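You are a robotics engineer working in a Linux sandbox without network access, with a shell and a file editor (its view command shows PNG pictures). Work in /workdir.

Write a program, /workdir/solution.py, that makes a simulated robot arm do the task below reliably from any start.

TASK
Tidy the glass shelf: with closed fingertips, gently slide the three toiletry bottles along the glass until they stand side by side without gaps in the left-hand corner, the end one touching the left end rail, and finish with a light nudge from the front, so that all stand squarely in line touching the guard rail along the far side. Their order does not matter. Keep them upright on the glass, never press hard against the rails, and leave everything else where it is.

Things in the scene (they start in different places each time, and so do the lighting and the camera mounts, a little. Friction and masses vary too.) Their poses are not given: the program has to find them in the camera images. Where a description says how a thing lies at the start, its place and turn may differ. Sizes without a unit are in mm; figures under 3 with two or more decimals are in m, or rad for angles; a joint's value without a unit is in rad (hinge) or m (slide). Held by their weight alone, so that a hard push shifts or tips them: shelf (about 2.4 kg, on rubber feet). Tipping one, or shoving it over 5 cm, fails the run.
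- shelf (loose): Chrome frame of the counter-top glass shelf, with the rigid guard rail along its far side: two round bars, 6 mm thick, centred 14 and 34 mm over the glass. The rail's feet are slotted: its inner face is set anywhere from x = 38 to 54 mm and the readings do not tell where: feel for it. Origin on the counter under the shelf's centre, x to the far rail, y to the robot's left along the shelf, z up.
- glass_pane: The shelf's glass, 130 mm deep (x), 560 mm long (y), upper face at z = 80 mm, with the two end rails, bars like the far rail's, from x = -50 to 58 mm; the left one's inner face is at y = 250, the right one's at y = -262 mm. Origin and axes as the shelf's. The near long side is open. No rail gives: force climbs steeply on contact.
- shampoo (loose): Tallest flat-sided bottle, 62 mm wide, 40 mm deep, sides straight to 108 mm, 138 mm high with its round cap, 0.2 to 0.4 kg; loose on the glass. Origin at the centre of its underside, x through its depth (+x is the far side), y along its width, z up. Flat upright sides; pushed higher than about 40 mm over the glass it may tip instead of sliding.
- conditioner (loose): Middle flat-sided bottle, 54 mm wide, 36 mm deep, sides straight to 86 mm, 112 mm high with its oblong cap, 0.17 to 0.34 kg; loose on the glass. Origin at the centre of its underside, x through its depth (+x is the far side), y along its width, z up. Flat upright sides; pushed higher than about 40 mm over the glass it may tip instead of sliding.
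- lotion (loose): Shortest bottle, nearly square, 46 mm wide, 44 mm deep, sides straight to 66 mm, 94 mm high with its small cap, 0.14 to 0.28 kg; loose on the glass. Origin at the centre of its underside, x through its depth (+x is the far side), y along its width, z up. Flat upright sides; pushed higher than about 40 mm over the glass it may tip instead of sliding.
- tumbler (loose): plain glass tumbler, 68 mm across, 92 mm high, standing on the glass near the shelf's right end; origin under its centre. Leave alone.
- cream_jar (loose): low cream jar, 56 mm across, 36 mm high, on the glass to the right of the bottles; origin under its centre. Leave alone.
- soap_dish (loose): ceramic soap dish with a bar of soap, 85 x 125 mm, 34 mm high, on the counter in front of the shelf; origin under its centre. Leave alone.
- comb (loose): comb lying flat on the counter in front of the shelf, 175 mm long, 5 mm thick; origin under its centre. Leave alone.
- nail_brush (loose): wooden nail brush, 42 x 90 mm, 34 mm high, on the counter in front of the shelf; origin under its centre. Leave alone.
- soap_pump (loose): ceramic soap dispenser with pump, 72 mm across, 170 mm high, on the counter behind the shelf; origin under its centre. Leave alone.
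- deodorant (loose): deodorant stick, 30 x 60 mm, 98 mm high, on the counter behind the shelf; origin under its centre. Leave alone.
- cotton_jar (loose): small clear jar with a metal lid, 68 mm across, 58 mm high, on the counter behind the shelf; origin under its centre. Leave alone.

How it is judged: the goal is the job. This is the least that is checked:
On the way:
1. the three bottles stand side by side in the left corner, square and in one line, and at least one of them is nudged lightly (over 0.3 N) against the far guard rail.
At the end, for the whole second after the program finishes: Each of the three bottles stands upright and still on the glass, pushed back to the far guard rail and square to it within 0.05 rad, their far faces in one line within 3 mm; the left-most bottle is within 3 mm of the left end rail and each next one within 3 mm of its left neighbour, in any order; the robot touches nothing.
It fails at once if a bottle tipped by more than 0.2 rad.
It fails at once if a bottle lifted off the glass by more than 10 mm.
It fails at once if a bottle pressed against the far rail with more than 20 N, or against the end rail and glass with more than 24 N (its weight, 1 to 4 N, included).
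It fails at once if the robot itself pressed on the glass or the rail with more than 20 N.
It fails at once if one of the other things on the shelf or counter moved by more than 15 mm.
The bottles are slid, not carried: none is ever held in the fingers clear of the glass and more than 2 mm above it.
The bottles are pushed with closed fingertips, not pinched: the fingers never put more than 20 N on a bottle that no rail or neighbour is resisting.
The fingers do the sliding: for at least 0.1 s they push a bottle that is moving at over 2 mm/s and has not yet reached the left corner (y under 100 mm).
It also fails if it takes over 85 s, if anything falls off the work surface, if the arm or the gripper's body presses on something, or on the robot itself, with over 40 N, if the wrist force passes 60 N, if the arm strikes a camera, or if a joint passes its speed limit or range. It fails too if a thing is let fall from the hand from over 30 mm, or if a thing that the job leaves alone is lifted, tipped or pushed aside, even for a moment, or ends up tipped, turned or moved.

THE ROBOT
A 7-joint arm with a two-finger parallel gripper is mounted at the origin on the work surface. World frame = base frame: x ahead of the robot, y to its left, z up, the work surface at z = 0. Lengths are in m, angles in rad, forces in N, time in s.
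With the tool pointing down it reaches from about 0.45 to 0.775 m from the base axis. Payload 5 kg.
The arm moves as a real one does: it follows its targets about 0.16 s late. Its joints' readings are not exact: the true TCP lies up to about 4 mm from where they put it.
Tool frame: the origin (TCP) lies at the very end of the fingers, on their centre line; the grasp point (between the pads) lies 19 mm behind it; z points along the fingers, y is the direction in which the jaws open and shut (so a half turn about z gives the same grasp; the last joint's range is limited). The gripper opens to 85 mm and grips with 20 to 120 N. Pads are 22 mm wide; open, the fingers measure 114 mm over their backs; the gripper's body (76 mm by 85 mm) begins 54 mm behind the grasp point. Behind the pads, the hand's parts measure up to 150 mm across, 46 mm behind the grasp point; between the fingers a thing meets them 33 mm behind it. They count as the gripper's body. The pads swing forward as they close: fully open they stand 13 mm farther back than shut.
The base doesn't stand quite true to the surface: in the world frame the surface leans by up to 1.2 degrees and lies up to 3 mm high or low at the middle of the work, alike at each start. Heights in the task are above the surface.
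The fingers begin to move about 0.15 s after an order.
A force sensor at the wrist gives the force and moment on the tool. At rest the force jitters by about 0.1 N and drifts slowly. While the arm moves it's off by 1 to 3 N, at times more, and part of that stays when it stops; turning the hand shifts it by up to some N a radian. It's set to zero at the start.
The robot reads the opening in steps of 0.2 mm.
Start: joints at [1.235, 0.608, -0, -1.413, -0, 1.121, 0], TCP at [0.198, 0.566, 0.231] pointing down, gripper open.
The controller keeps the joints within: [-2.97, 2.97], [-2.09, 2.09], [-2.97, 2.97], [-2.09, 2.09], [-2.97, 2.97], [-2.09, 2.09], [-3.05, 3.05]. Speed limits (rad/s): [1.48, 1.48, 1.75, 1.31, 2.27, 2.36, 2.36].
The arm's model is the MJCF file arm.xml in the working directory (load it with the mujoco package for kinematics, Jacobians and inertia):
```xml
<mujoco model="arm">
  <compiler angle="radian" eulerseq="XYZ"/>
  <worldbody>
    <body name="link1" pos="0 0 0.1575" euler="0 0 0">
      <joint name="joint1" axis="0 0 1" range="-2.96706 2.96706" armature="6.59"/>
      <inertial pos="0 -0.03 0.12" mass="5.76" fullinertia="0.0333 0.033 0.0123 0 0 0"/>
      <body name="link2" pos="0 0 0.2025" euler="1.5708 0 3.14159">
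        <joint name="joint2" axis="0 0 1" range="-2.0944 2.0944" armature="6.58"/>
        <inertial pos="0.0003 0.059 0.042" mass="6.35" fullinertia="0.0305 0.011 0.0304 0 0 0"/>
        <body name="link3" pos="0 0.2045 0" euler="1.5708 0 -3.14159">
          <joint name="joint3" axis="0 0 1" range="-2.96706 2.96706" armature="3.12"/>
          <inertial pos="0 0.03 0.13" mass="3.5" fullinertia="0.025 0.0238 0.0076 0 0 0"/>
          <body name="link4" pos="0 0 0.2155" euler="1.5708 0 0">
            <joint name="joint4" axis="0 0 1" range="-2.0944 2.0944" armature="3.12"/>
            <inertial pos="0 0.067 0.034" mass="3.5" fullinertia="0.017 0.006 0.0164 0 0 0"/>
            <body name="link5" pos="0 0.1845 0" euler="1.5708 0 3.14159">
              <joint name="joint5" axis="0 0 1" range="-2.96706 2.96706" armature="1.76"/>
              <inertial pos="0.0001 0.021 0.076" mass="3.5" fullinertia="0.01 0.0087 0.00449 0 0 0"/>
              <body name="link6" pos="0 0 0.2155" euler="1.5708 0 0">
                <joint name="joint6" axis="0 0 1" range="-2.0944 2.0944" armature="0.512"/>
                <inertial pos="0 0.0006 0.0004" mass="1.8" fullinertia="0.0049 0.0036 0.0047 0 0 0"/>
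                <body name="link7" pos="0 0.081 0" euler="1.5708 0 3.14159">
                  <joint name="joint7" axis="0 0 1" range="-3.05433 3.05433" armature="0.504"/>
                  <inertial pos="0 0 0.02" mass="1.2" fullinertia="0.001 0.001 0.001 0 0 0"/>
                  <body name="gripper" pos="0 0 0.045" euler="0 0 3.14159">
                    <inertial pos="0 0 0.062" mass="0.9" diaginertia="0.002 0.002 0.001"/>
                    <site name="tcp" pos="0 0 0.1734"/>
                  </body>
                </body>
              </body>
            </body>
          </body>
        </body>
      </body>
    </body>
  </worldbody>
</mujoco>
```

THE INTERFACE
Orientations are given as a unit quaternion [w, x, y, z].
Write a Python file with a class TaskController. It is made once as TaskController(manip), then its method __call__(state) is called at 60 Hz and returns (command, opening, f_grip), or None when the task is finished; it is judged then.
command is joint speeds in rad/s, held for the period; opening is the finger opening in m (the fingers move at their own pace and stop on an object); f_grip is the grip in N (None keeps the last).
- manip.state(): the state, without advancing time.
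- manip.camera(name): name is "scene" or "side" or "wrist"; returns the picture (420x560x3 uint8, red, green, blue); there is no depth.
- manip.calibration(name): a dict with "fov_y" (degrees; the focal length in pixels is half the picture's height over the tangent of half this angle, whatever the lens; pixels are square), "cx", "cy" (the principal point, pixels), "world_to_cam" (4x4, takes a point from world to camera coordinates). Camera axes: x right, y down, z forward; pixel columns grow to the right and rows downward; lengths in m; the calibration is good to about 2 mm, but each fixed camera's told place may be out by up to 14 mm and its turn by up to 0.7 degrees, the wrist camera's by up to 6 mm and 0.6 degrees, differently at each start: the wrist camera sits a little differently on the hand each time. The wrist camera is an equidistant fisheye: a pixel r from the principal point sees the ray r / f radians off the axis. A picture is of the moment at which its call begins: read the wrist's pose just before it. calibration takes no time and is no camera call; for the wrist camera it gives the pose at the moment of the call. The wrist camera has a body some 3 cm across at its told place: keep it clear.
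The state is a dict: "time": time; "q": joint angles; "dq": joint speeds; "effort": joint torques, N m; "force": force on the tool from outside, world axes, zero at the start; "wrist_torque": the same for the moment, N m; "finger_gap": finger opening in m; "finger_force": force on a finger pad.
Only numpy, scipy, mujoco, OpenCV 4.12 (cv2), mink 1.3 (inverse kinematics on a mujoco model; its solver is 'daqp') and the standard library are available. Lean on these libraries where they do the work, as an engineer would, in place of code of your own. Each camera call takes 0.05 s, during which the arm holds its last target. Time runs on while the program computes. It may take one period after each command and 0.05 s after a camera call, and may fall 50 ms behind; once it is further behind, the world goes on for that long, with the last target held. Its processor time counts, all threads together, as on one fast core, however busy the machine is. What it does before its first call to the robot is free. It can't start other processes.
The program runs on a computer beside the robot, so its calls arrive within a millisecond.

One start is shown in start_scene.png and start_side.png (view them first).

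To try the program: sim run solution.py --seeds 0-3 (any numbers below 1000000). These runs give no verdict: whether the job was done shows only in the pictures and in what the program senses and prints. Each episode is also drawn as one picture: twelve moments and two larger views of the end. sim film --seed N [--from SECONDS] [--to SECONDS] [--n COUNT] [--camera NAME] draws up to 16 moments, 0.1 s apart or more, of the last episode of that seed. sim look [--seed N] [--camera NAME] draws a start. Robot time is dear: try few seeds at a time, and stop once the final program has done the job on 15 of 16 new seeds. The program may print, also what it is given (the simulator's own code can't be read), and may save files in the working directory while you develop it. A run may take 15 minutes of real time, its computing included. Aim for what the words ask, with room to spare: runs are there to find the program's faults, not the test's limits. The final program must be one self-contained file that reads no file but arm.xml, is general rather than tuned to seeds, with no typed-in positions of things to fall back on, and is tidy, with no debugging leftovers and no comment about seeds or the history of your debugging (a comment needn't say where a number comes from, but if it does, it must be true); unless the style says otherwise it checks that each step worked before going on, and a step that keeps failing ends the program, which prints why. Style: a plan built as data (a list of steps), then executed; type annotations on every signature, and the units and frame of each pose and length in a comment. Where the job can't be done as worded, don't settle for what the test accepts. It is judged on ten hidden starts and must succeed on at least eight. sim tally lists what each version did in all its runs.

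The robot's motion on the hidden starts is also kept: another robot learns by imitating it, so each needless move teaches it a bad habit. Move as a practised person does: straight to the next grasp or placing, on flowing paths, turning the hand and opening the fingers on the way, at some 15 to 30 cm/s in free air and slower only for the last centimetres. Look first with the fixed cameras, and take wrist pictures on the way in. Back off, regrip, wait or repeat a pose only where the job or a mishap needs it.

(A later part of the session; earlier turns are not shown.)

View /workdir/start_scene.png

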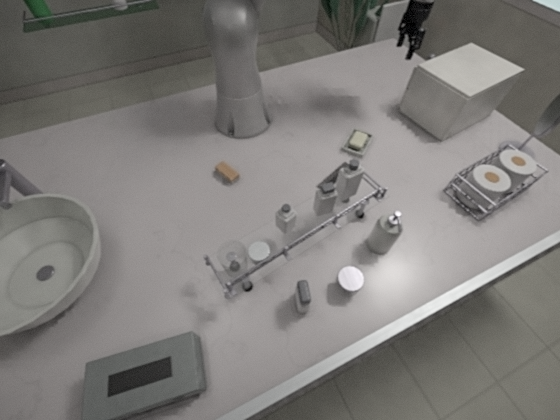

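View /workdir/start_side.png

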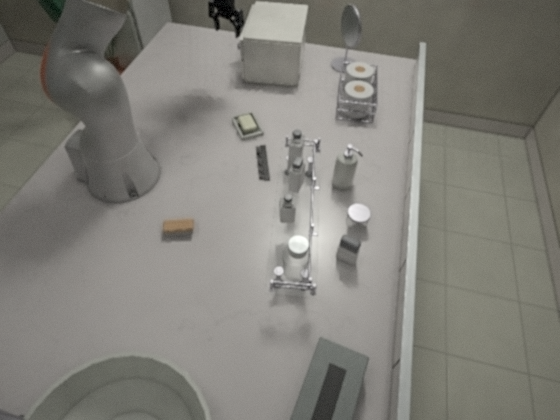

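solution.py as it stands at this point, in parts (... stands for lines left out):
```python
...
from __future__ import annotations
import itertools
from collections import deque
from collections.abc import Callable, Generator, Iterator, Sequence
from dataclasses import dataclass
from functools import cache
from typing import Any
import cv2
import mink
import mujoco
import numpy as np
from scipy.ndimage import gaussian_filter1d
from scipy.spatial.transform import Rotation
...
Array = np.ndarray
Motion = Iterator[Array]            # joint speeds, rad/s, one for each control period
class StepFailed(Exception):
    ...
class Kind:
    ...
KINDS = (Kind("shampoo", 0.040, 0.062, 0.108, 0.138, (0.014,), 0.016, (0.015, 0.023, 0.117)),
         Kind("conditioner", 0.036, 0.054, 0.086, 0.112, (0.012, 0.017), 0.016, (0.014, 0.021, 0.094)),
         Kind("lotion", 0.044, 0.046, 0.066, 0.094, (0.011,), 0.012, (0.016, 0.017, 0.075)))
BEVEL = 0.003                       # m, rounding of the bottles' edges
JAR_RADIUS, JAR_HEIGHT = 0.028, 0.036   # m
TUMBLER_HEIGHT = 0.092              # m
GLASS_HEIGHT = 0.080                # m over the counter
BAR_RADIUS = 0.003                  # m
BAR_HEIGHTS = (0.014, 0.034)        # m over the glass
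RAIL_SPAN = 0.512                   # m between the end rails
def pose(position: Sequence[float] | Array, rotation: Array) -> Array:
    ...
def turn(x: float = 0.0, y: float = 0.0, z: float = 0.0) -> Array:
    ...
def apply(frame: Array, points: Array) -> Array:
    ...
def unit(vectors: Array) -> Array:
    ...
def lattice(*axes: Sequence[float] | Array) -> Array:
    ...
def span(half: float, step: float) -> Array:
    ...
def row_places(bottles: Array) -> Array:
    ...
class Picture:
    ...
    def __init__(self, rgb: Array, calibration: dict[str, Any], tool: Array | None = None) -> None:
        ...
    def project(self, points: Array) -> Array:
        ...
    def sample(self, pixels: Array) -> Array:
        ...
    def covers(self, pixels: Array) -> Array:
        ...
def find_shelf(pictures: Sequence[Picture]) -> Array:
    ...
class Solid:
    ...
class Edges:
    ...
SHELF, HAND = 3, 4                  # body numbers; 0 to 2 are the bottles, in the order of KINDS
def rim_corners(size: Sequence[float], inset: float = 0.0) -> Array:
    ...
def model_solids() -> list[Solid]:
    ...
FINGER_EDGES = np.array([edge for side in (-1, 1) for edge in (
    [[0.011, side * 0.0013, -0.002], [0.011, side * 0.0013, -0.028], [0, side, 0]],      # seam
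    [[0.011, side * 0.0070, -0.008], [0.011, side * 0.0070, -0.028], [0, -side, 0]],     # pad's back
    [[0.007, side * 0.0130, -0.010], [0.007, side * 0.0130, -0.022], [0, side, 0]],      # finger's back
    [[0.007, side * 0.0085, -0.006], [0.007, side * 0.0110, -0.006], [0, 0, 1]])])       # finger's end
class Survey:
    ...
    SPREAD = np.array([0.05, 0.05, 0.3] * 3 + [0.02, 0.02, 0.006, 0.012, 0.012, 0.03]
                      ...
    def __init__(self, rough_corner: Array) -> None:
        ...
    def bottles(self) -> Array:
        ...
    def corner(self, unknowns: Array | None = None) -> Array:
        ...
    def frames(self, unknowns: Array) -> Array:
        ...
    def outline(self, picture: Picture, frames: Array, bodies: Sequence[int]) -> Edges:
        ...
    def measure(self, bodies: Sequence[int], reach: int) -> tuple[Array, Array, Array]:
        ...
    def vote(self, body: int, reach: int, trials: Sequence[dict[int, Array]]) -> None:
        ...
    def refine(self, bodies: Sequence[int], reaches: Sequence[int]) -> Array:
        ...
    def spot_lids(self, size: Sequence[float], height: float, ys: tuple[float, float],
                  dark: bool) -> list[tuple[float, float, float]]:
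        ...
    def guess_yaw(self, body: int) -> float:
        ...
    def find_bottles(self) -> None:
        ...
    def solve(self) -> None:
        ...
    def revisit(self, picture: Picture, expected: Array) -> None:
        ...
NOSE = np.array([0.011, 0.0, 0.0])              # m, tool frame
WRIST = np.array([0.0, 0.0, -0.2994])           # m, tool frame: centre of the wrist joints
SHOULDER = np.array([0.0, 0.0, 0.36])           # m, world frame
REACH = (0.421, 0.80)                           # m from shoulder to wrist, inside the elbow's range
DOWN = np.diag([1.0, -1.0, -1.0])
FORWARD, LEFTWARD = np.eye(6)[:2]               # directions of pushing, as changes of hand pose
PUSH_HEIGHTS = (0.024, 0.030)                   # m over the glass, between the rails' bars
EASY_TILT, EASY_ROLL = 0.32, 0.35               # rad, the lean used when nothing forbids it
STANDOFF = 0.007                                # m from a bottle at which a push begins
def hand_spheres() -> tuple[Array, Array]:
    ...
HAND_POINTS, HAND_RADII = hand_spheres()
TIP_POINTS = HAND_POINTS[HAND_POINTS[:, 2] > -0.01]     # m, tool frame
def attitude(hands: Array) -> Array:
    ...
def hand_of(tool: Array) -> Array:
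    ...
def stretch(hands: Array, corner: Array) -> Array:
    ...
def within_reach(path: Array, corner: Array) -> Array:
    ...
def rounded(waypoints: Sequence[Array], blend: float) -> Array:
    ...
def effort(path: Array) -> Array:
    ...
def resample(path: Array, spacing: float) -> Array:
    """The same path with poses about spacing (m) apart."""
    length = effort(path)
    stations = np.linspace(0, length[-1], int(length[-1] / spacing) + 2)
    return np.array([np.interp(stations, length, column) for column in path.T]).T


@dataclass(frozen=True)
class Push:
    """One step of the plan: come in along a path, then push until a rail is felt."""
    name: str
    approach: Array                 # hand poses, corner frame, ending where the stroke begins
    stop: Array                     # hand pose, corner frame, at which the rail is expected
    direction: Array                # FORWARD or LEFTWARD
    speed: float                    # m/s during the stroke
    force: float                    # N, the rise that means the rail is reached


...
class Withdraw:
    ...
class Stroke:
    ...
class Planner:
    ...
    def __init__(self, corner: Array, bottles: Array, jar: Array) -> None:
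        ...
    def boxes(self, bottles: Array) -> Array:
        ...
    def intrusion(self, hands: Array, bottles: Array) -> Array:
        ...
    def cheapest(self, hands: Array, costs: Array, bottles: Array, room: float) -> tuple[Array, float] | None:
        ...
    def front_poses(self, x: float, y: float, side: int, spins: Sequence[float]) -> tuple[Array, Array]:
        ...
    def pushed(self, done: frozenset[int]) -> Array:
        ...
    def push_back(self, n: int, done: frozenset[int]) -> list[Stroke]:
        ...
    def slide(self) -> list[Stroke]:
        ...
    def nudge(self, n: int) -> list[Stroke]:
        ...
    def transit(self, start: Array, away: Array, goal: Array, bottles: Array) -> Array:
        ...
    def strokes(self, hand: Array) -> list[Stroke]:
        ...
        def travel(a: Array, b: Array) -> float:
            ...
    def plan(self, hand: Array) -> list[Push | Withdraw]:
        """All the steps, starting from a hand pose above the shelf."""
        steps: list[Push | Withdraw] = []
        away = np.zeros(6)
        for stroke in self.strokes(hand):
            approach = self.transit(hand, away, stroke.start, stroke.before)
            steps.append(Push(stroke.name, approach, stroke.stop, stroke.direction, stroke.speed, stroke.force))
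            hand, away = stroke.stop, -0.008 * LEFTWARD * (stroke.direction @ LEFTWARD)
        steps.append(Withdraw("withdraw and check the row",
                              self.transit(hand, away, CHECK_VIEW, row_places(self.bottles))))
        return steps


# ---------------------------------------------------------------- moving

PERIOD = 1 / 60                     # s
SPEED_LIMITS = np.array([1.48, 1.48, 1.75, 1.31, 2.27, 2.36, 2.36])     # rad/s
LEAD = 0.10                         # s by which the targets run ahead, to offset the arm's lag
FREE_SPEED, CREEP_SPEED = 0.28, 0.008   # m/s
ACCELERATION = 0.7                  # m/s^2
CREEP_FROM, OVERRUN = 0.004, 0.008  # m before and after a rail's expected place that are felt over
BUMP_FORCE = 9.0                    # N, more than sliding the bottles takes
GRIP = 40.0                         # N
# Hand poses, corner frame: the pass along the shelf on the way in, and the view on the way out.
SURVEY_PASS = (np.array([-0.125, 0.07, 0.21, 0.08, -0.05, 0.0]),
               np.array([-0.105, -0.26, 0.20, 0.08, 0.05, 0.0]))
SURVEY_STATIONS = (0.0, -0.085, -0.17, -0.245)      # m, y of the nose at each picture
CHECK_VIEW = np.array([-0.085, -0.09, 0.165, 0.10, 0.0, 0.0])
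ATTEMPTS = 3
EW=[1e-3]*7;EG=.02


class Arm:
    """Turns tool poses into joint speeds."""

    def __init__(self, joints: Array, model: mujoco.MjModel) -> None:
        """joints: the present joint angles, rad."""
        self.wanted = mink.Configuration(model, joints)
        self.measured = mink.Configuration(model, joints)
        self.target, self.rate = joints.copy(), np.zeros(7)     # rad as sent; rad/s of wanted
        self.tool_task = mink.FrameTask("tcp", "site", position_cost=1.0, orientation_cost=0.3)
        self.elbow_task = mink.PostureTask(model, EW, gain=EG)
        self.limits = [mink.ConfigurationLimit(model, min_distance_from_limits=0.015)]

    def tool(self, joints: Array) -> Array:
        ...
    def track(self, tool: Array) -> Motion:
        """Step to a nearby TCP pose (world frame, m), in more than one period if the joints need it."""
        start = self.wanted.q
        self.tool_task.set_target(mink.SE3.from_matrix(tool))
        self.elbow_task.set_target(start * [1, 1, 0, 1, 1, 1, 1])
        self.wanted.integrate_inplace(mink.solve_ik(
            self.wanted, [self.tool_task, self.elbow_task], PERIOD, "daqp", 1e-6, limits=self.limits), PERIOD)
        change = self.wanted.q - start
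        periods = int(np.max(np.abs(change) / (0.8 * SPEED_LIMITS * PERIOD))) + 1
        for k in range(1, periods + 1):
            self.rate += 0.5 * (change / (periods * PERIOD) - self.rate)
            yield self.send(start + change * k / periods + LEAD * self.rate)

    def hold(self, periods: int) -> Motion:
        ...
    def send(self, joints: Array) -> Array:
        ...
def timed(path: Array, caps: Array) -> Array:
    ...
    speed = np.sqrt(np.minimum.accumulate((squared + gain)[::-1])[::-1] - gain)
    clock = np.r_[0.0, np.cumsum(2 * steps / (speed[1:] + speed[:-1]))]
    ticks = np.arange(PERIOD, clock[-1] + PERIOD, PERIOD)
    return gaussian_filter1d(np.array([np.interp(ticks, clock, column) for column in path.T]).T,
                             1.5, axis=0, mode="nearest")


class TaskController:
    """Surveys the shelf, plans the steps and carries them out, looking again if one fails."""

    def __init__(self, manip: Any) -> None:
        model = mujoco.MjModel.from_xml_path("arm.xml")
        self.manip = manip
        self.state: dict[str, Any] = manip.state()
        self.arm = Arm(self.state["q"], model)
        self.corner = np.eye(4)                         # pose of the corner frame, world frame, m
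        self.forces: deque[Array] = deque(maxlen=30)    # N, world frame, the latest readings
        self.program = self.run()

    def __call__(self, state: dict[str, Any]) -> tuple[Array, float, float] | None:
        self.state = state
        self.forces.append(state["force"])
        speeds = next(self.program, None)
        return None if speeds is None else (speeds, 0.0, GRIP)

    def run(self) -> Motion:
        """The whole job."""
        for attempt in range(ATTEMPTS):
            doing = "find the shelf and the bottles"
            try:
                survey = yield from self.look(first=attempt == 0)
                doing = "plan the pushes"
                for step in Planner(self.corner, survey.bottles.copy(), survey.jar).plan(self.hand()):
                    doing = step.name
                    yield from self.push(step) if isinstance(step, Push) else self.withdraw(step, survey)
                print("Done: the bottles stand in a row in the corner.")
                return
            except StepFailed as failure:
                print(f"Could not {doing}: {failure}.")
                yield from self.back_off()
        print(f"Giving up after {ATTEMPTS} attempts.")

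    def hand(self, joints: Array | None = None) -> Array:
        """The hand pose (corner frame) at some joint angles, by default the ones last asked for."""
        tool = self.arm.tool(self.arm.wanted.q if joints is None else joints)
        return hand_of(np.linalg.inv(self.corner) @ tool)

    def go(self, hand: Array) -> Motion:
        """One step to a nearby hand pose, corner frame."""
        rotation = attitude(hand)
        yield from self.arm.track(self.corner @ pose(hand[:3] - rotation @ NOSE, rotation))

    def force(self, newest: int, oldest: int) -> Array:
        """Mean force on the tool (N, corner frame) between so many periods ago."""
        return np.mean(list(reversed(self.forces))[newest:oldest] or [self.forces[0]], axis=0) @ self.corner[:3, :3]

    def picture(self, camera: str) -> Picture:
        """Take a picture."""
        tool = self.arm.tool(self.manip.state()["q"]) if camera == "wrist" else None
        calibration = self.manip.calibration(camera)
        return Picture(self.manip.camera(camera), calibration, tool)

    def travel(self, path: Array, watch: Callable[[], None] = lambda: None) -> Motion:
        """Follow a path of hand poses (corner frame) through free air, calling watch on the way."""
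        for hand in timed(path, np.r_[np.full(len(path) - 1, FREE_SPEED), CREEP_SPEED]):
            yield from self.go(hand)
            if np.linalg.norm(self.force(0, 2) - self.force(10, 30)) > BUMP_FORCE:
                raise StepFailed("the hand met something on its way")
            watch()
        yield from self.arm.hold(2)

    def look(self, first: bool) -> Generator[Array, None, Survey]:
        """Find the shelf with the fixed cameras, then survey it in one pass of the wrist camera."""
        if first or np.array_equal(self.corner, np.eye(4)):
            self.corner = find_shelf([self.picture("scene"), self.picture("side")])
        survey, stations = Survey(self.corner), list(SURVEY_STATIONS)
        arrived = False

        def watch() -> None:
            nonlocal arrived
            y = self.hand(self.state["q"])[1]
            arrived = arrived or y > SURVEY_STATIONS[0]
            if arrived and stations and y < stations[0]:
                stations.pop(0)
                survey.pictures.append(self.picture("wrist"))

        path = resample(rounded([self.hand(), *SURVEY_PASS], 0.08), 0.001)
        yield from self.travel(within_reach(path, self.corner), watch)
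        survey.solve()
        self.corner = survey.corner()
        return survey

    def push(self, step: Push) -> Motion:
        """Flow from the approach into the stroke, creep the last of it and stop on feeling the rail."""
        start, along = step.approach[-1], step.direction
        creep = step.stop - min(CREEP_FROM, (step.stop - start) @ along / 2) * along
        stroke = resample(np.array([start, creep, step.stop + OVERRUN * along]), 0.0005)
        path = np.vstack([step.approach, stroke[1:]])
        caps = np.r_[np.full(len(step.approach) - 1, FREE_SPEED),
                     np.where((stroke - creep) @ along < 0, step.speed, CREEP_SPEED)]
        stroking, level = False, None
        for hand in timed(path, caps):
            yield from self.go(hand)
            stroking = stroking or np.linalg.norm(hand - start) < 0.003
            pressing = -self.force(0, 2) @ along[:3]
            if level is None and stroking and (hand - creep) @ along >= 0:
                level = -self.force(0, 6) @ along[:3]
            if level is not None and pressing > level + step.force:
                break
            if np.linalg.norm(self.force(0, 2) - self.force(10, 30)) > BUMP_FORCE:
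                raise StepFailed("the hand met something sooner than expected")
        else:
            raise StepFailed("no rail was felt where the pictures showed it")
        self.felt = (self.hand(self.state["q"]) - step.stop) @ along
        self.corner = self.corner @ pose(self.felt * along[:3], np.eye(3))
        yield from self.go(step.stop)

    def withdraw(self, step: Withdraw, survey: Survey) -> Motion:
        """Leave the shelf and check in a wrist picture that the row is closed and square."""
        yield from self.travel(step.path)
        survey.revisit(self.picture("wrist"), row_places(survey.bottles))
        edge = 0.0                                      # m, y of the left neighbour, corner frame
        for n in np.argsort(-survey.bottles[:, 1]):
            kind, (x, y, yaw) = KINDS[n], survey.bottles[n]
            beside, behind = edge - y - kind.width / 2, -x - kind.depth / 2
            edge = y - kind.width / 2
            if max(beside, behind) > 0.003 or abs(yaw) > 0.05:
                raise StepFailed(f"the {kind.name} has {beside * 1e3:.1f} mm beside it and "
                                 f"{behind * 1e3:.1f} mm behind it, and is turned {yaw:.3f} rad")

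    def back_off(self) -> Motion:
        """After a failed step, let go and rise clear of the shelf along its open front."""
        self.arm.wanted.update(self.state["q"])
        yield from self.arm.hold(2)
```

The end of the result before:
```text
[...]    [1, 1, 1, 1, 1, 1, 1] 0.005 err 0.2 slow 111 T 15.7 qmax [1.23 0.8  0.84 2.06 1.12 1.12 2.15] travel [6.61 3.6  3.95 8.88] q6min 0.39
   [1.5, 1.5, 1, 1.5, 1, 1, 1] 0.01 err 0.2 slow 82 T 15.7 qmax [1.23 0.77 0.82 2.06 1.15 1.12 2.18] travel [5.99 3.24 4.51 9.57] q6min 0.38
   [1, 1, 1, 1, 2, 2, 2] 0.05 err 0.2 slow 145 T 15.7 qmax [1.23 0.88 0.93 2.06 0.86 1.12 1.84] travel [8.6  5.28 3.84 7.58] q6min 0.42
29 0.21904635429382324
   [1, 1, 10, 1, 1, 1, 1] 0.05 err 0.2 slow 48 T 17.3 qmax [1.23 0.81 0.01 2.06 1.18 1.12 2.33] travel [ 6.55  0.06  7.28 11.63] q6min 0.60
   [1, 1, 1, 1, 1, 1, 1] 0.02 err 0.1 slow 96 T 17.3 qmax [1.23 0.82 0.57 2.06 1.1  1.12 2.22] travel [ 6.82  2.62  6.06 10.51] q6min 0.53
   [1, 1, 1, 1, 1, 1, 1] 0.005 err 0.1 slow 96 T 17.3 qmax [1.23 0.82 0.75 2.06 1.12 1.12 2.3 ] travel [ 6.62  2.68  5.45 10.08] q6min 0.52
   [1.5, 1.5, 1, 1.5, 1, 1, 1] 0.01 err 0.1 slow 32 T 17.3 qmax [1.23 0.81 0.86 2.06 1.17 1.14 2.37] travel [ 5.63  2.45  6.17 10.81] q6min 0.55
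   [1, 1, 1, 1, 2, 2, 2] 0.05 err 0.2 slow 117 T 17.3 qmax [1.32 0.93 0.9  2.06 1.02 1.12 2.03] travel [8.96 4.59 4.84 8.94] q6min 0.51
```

```bash
cd /workdir; export OMP_NUM_THREADS=1; python - <<'E'
s=open('solution.py').read()
def rep(a,b,new):
    global s
    i=s.index(a);j=s.index(b,i) if b else len(s);s=s[:i]+new+s[j:]
s=s.replace("EW=[1e-3]*7;EG=.02\n","").replace("EW, gain=EG)","1e-3 * np.array([1.5, 1.5, 1, 1.5, 1, 1, 1]), gain=0.02)")
s=s.replace("        periods = int(np.max(np.abs(change) / (0.8 * SPEED_LIMITS * PERIOD))) + 1\n","        self.load = float(np.max(np.abs(change) / (SPEED_LIMITS * PERIOD)))\n        periods = int(self.load / 0.8) + 1\n")
s=s.replace("        self.tool_task = mink","        self.load = 0.0                                         # share of a joint's speed limit in use\n        self.tool_task = mink")
s=s.replace("    force: float                    # N, the rise that means the rail is reached\n","    force: float                    # N, the rise that means the rail is reached\n    bottles: Array                  # their x, y (m), yaw before it, corner frame\n")
s=s.replace("steps.append(Push(stroke.name, approach, stroke.stop, stroke.direction, stroke.speed, stroke.force))","steps.append(Push(stroke.name, approach, stroke.stop, stroke.direction, stroke.speed,\n                              stroke.force, stroke.before))")
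rep("class TaskController",None,'''class TaskController:
    """Surveys the shelf, plans the steps and carries them out, looking again if one fails."""

    def __init__(self, manip: Any) -> None:
        model = mujoco.MjModel.from_xml_path("arm.xml")
        self.manip = manip
        self.state: dict[str, Any] = manip.state()
        self.arm = Arm(self.state["q"], model)
        self.corner = np.eye(4)                         # pose of the corner frame, world frame, m
        self.forces: deque[Array] = deque(maxlen=30)    # N, world frame, the latest readings first
        self.trail: list[Array] = []                    # hand poses of the present step, corner frame
        self.program = self.run()

    def __call__(self, state: dict[str, Any]) -> tuple[Array, float, float] | None:
        self.state = state
        self.forces.appendleft(state["force"])
        speeds = next(self.program, None)
        return None if speeds is None else (speeds, 0.0, GRIP)

    def run(self) -> Motion:
        """The whole job."""
        try:
            self.corner = find_shelf([self.picture("scene"), self.picture("side")])
            for _ in range(ATTEMPTS):
                if (yield from self.attempt()):
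                    print("Done: the bottles stand in a row in the corner.")
                    return
            print(f"Giving up after {ATTEMPTS} attempts.")
        except StepFailed as failure:
            print(f"Giving up: {failure}.")

    def attempt(self) -> Generator[Array, None, bool]:
        """Look, plan and carry out the plan; ends above the shelf and tells whether all went well."""
        try:
            survey = yield from self.look()
            planner = Planner(self.corner, survey.bottles.copy(), survey.jar)
            plan = planner.plan(self.hand())
        except StepFailed as failure:
            print(f"Could not make a plan: {failure}.")
            return False
        for step in plan:
            try:
                yield from self.push(step) if isinstance(step, Push) else self.withdraw(step, survey)
            except StepFailed as failure:
                print(f"Could not {step.name}: {failure}.")
                if isinstance(step, Push):
                    yield from self.back_off(step, planner)
                return False
        return True

    def hand(self, joints: Array | None = None) -> Array:
        """The hand pose (corner frame) at some joint angles, by default the ones last asked for."""
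        tool = self.arm.tool(self.arm.wanted.q if joints is None else joints)
        return hand_of(np.linalg.inv(self.corner) @ tool)

    def force(self, newest: int, oldest: int) -> Array:
        """Mean force on the tool (N, corner frame) between so many periods ago."""
        return np.mean(list(self.forces)[newest:oldest] or [self.forces[-1]], axis=0) @ self.corner[:3, :3]

    def picture(self, camera: str) -> Picture:
        """Take a picture."""
        tool = self.arm.tool(self.manip.state()["q"]) if camera == "wrist" else None
        calibration = self.manip.calibration(camera)
        return Picture(self.manip.camera(camera), calibration, tool)

    def follow(self, path: Array, caps: Array | None = None, until: Callable[[Array], bool] | None = None,
               guarded: bool = True) -> Generator[Array, None, bool]:
        """Follow hand poses (corner frame) under speed caps (m/s), easing off where a joint nears its
        speed limit. Tells whether until, asked at each pose, ended the move. A guarded move fails on a bump."""
        hands = timed(path, np.r_[np.full(len(path) - 1, FREE_SPEED), CREEP_SPEED] if caps is None else caps)
        self.trail, clock, pace = [], 0.0, 1.0
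        while clock < len(hands) - 1:
            clock = min(clock + pace, len(hands) - 1)
            n = min(int(clock), len(hands) - 2)
            hand = hands[n] + (clock - n) * (hands[n + 1] - hands[n])
            self.trail.append(hand)
            rotation = attitude(hand)
            yield from self.arm.track(self.corner @ pose(hand[:3] - rotation @ NOSE, rotation))
            pace = min(1.0, pace * np.clip(0.6 / (self.arm.load + 1e-9), 0.85, 1.04))
            if until and until(hand):
                return True
            if guarded and np.linalg.norm(self.force(0, 2) - self.force(10, 30)) > BUMP_FORCE:
                raise StepFailed("the hand met something unexpected")
        return False

    def look(self) -> Generator[Array, None, Survey]:
        """Survey the shelf in one pass of the wrist camera."""
        survey, stations, arrived = Survey(self.corner), list(SURVEY_STATIONS), False

        def take_pictures(hand: Array) -> bool:
            nonlocal arrived
            arrived = arrived or hand[1] > SURVEY_STATIONS[0]
            if arrived and stations and hand[1] < stations[0]:
                stations.pop(0)
                survey.pictures.append(self.picture("wrist"))
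            return False

        path = resample(rounded([self.hand(), *SURVEY_PASS], 0.08), 0.001)
        yield from self.follow(within_reach(path, self.corner), until=take_pictures)
        yield from self.arm.hold(1)
        survey.solve()
        self.corner = survey.corner()
        return survey

    def push(self, step: Push) -> Motion:
        """Flow from the approach into the stroke, creep the last of it and stop on feeling the rail."""
        start, along = step.approach[-1], step.direction
        creep = step.stop - min(CREEP_FROM, (step.stop - start) @ along / 2) * along
        stroke = resample(np.array([start, creep, step.stop + OVERRUN * along]), 0.0005)
        caps = np.r_[np.full(len(step.approach) - 1, FREE_SPEED),
                     np.where((stroke - creep) @ along < 0, step.speed, CREEP_SPEED)]
        level = None                                    # N, the resistance as the creep begins

        def at_rail(hand: Array) -> bool:
            nonlocal level
            if level is None and np.linalg.norm((hand - creep)[:3]) < 0.0005:
                level = -self.force(0, 6) @ along[:3]
            return level is not None and -self.force(0, 2) @ along[:3] > level + step.force

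        if not (yield from self.follow(np.vstack([step.approach, stroke[1:]]), caps, at_rail)):
            raise StepFailed("no rail was felt where the pictures showed it")
        self.felt = felt = (self.hand(self.state["q"]) - step.stop) @ along
        self.corner = self.corner @ pose(felt * along[:3], np.eye(3))

    def withdraw(self, step: Withdraw, survey: Survey) -> Motion:
        """Leave the shelf and check in a wrist picture that the row is closed and square."""
        yield from self.follow(step.path)
        yield from self.arm.hold(1)
        survey.revisit(self.picture("wrist"), row_places(survey.bottles))
        edge = 0.0                                      # m, y of the left neighbour, corner frame
        for n in np.argsort(-survey.bottles[:, 1]):
            kind, (x, y, yaw) = KINDS[n], survey.bottles[n]
            beside, behind = edge - y - kind.width / 2, -x - kind.depth / 2
            edge = y - kind.width / 2
            if max(beside, behind) > 0.003 or abs(yaw) > 0.05:
                raise StepFailed(f"the {kind.name} has {beside * 1e3:.1f} mm beside it and "
                                 f"{behind * 1e3:.1f} mm behind it, and is turned {yaw:.3f} rad")

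    def back_off(self, step: Push, planner: Planner) -> Motion:
        """After a failed push, retrace it to where it began and rise clear of the shelf."""
        back = np.array(self.trail[::-1])
        began = np.linalg.norm(back - step.approach[-1], axis=1)
        back = back[:max(began.argmin(), np.searchsorted(effort(back), 0.01)) + 1]
        self.arm.wanted.update(self.state["q"])
        yield from self.arm.hold(3)
        yield from self.follow(resample(back, 0.001), guarded=False)
        yield from self.follow(planner.transit(back[-1], np.zeros(6), SURVEY_PASS[0], step.bottles))
''')
s=s.replace("SURVEY_STATIONS = (0.0, -0.085, -0.17, -0.245)","SURVEY_STATIONS = (-0.01, -0.10, -0.18, -0.255)")
open('solution.py','w').write(s)
E
cat > dev/wrap.py <<'E'

import pickle,os,time as _t
_TC=TaskController
class TaskController(_TC):
    def __init__(s,m):
        super().__init__(m);s.log=[];s.pics=[];s.marks=[];np.set_printoptions(precision=1,suppress=True,linewidth=200)
    def picture(s,c):
        st=s.manip.state();tool=s.arm.tool(st['q']) if c=='wrist' else None;cal=s.manip.calibration(c);im=s.manip.camera(c)
        s.pics.append((c,cal,im,tool));return Picture(im,cal,tool)
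    def look(s):
        S=yield from super().look();s.sv=S
        print('corner',S.corner()[:3,3]*1e3,'yaw %.2f'%np.arctan2(s.corner[1,0],s.corner[0,0]),'lean',s.corner[:2,2]*1e3,'bottles',S.bottles.ravel()*1e3,'jar',S.jar*1e3);return S
    def push(s,step):
        i=len(s.log);s.felt=np.nan
        try: yield from super().push(step)
        finally:
            s.marks.append((step,i,len(s.log)))
            print(f"{s.state['time']:5.1f} {step.name[:26]:26} felt {s.felt*1e3:5.1f} F",s.force(0,1),'lean',np.degrees(step.approach[-1][3:]),np.degrees(step.stop[3:]))
    def withdraw(s,step,S):
        try: yield from super().withdraw(step,S)
        finally:
            o=np.argsort(-S.bottles[:,1]);print('final err',((S.bottles-row_places(S.bottles))[o]*1e3).tolist().__repr__() and ((S.bottles-row_places(S.bottles))[o]*1e3).ravel())
    def __call__(s,st):
        r=super().__call__(st)
        s.log.append(np.r_[st['time'],s.hand(st['q']),s.hand(),s.force(0,1),st['wrist_torque']@s.corner[:3,:3],st['q'],s.corner[:3,3]])
        if r is None:
            k=int(abs(s.pics[0][1]['cx']*1e4))%100000
            pickle.dump((s.pics,np.array(s.log),[(m[0].name,*m[1:]) for m in s.marks]),open(f'/workdir/data/r{k}.pkl','wb'));print('log',k)
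        return r
E
cat solution.py dev/wrap.py > dev/run.py; time sim run dev/run.py --seeds 3-3
```

```text
seed 3: ran (23.91 s, 0.53 s of it while the program computed)
  peaks (forces smoothed over 0.04 s; joint_speed as a share of its limit): {'wrist_N': 7.03, 'joint_speed': 0.67}
  printed:
    corner [606.3  85.5  81.4] yaw -0.04 lean [-16.6  -6.2] bottles [ -76.8 -197.   141.5  -70.2 -289.4  181.3  -77.   -78.    58.3] jar [ -30. -399.]
      7.1 push the conditioner back  felt   1.4 F [-4.6 -1.9  0.1] lean [18.3 20.1  0. ] [18.3 20.1  0. ]
      9.7 push the shampoo back to t felt   0.2 F [-3.4 -2.   0.3] lean [18.3 20.1  0. ] [18.3 20.1  0. ]
     12.4 push the lotion back to th felt   0.2 F [-4.7 -2.3  0.8] lean [13.8 28.1  0. ] [13.8 28.1  0. ]
     16.9 slide the row into the cor felt  -0.7 F [-1.3 -6.5 -0.5] lean [  0.   17.2 -90. ] [  0.   17.2 -90. ]
     18.8 nudge the conditioner      felt   0.1 F [-5.  -1.6  1.4] lean [18.3 20.1  0. ] [18.3 20.1  0. ]
     20.1 nudge the shampoo          felt   0.1 F [-3.7 -1.2  1.2] lean [18.3 20.1  0. ] [18.3 20.1  0. ]
     21.3 nudge the lotion           felt   0.3 F [-5.1 -1.5  1.9] lean [18.3 20.1  0. ] [18.3 20.1  0. ]
    final err [-0.3 -2.4 18.5 -0.8 -0.9 19.5 -0.3 -0.9 28.8]
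    Done: the bottles stand in a row in the corner.
    log 99503
seed 3 drawn, picture: /workdir/pics/film_22_3.png
1 run

real	1m0.878s
user	0m0.050s
sys	0m0.012s
```

View /workdir/pics/film_22_3.png

```bash
cd /workdir; cat > dev/plot.py <<'E'
import sys,pickle,cv2,numpy as np
sys.path.insert(0,'.');from solution import *
rows=[]
for k in sys.argv[1:]:
    P,L,M=pickle.load(open(f'data/r{k}.pkl','rb'));W=1900;im=np.full((400,W,3),255,np.uint8);t=L[:,0];X=(t/t[-1]*W).astype(int)
    for f in range(-12,6,2): cv2.line(im,(0,120-f*20),(W,120-f*20),(150,)*3 if f==0 else (230,)*3)
    for j,c in zip((13,14,15),((0,0,255),(0,160,0),(255,0,0))): cv2.polylines(im,[np.c_[X,120-L[:,j]*20].astype(np.int32)],False,c)
    v=np.linalg.norm(np.diff(L[:,1:4],axis=0),axis=1)/np.diff(t);cv2.polylines(im,[np.c_[X[1:],399-v*400].astype(np.int32)],False,(0,0,0))
    for n,a,b in M: cv2.putText(im,n[:14],(X[min(b,len(X)-1)]-110,15),0,.45,(0,0,0));cv2.line(im,(X[min(b,len(X)-1)],0),(X[min(b,len(X)-1)],30),(0,0,0))
    rows.append(im)
cv2.imwrite('m.png',np.vstack(rows))
E
cat > dev/fin.py <<'E'
import sys,pickle
sys.path.insert(0,'.');from solution import *
np.set_printoptions(precision=1,suppress=True,linewidth=200)
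o=[]
for k in sys.argv[1:]:
    P,L,M=pickle.load(open(f'data/r{k}.pkl','rb'));pics=[Picture(p[2],p[1],p[3]) for p in P]
    S=Survey(find_shelf(pics[:2]));S.pictures=pics[2:6];S.solve();S.revisit(pics[-1],row_places(S.bottles))
    im=cv2.resize(P[-1][2][...,::-1],None,fx=3,fy=3,interpolation=cv2.INTER_CUBIC);raw=im.copy();F=S.frames(S.unknowns)[0];e=S.outline(pics[-1],F,range(4))
    for p,b in zip(e.pixel,e.body): cv2.circle(im,tuple(np.rint(((p+.5)*3-.5)).astype(int)),1,[(0,0,255),(0,200,0),(255,0,0),(0,200,255)][b],-1)
    c=pics[-1].project(apply(F[3],np.array([-.02,-.075,.05])))*3
    o.append(cv2.getRectSubPix(raw,(960,380),tuple(c)))
    if len(sys.argv)<6: o.append(cv2.getRectSubPix(im,(960,380),tuple(c)))
    print(k,((S.bottles-row_places(S.bottles))[np.argsort(-S.bottles[:,1])]*1e3).ravel())
if len(o)%2:o.append(o[0]*0)
cv2.imwrite('m2.png',np.vstack([np.hstack(o[i:i+2]) for i in range(0,len(o),2)]))
E
python dev/plot.py 99503; python dev/fin.py 99503; python -c "
import cv2,numpy as np
cv2.imwrite('m.png',np.vstack([cv2.imread('m.png'),cv2.imread('m2.png')[:,:1900]]))"
```

View /workdir/m.png

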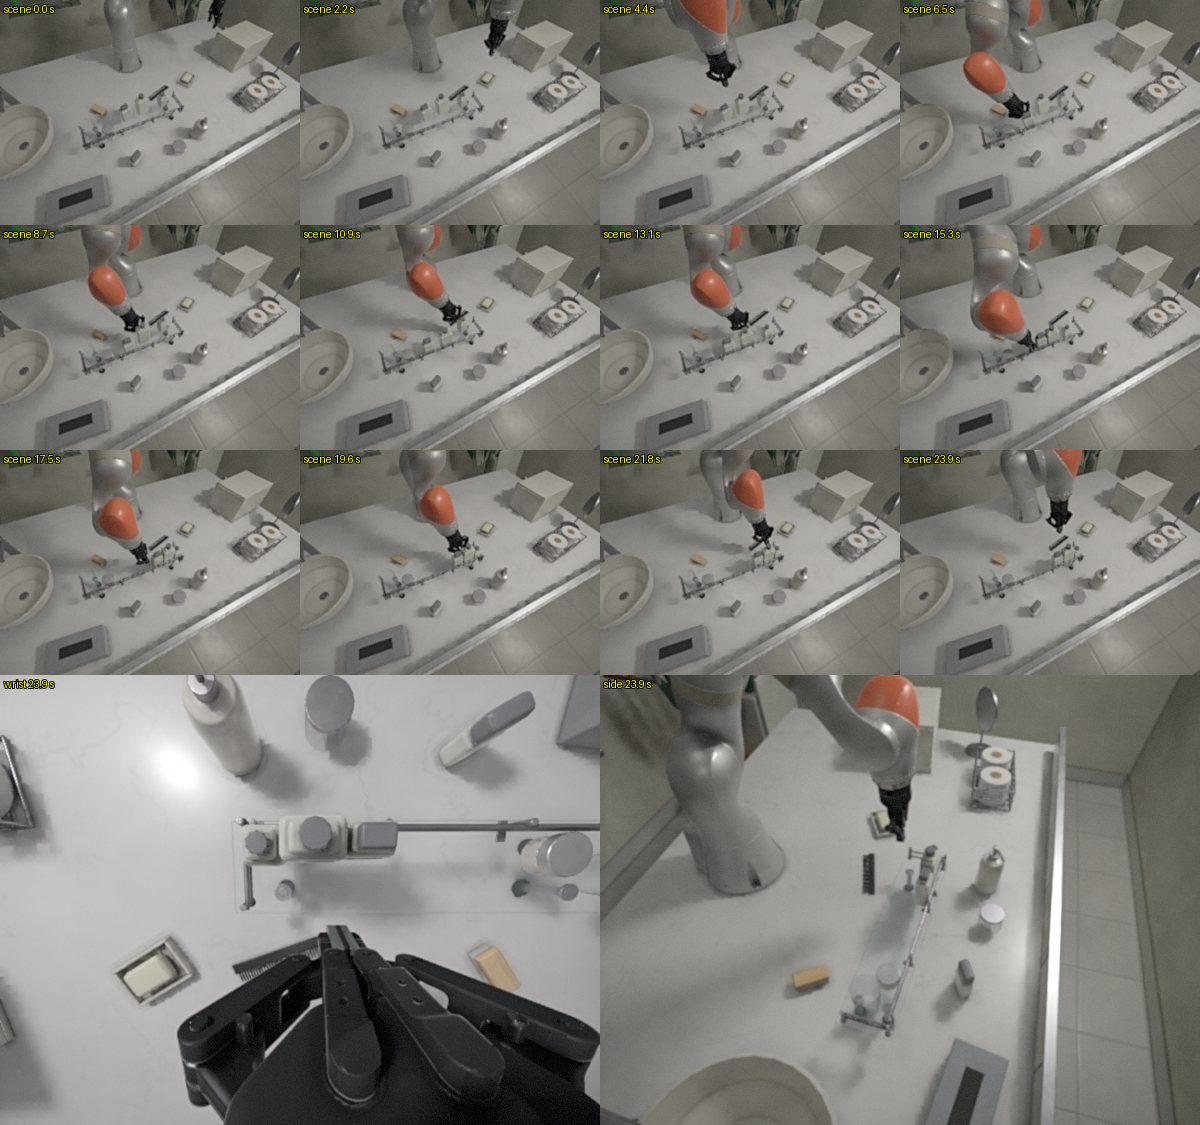

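```text
99503 [-0.3 -2.4 18.5 -0.8 -0.9 19.5 -0.3 -0.9 28.8]
```

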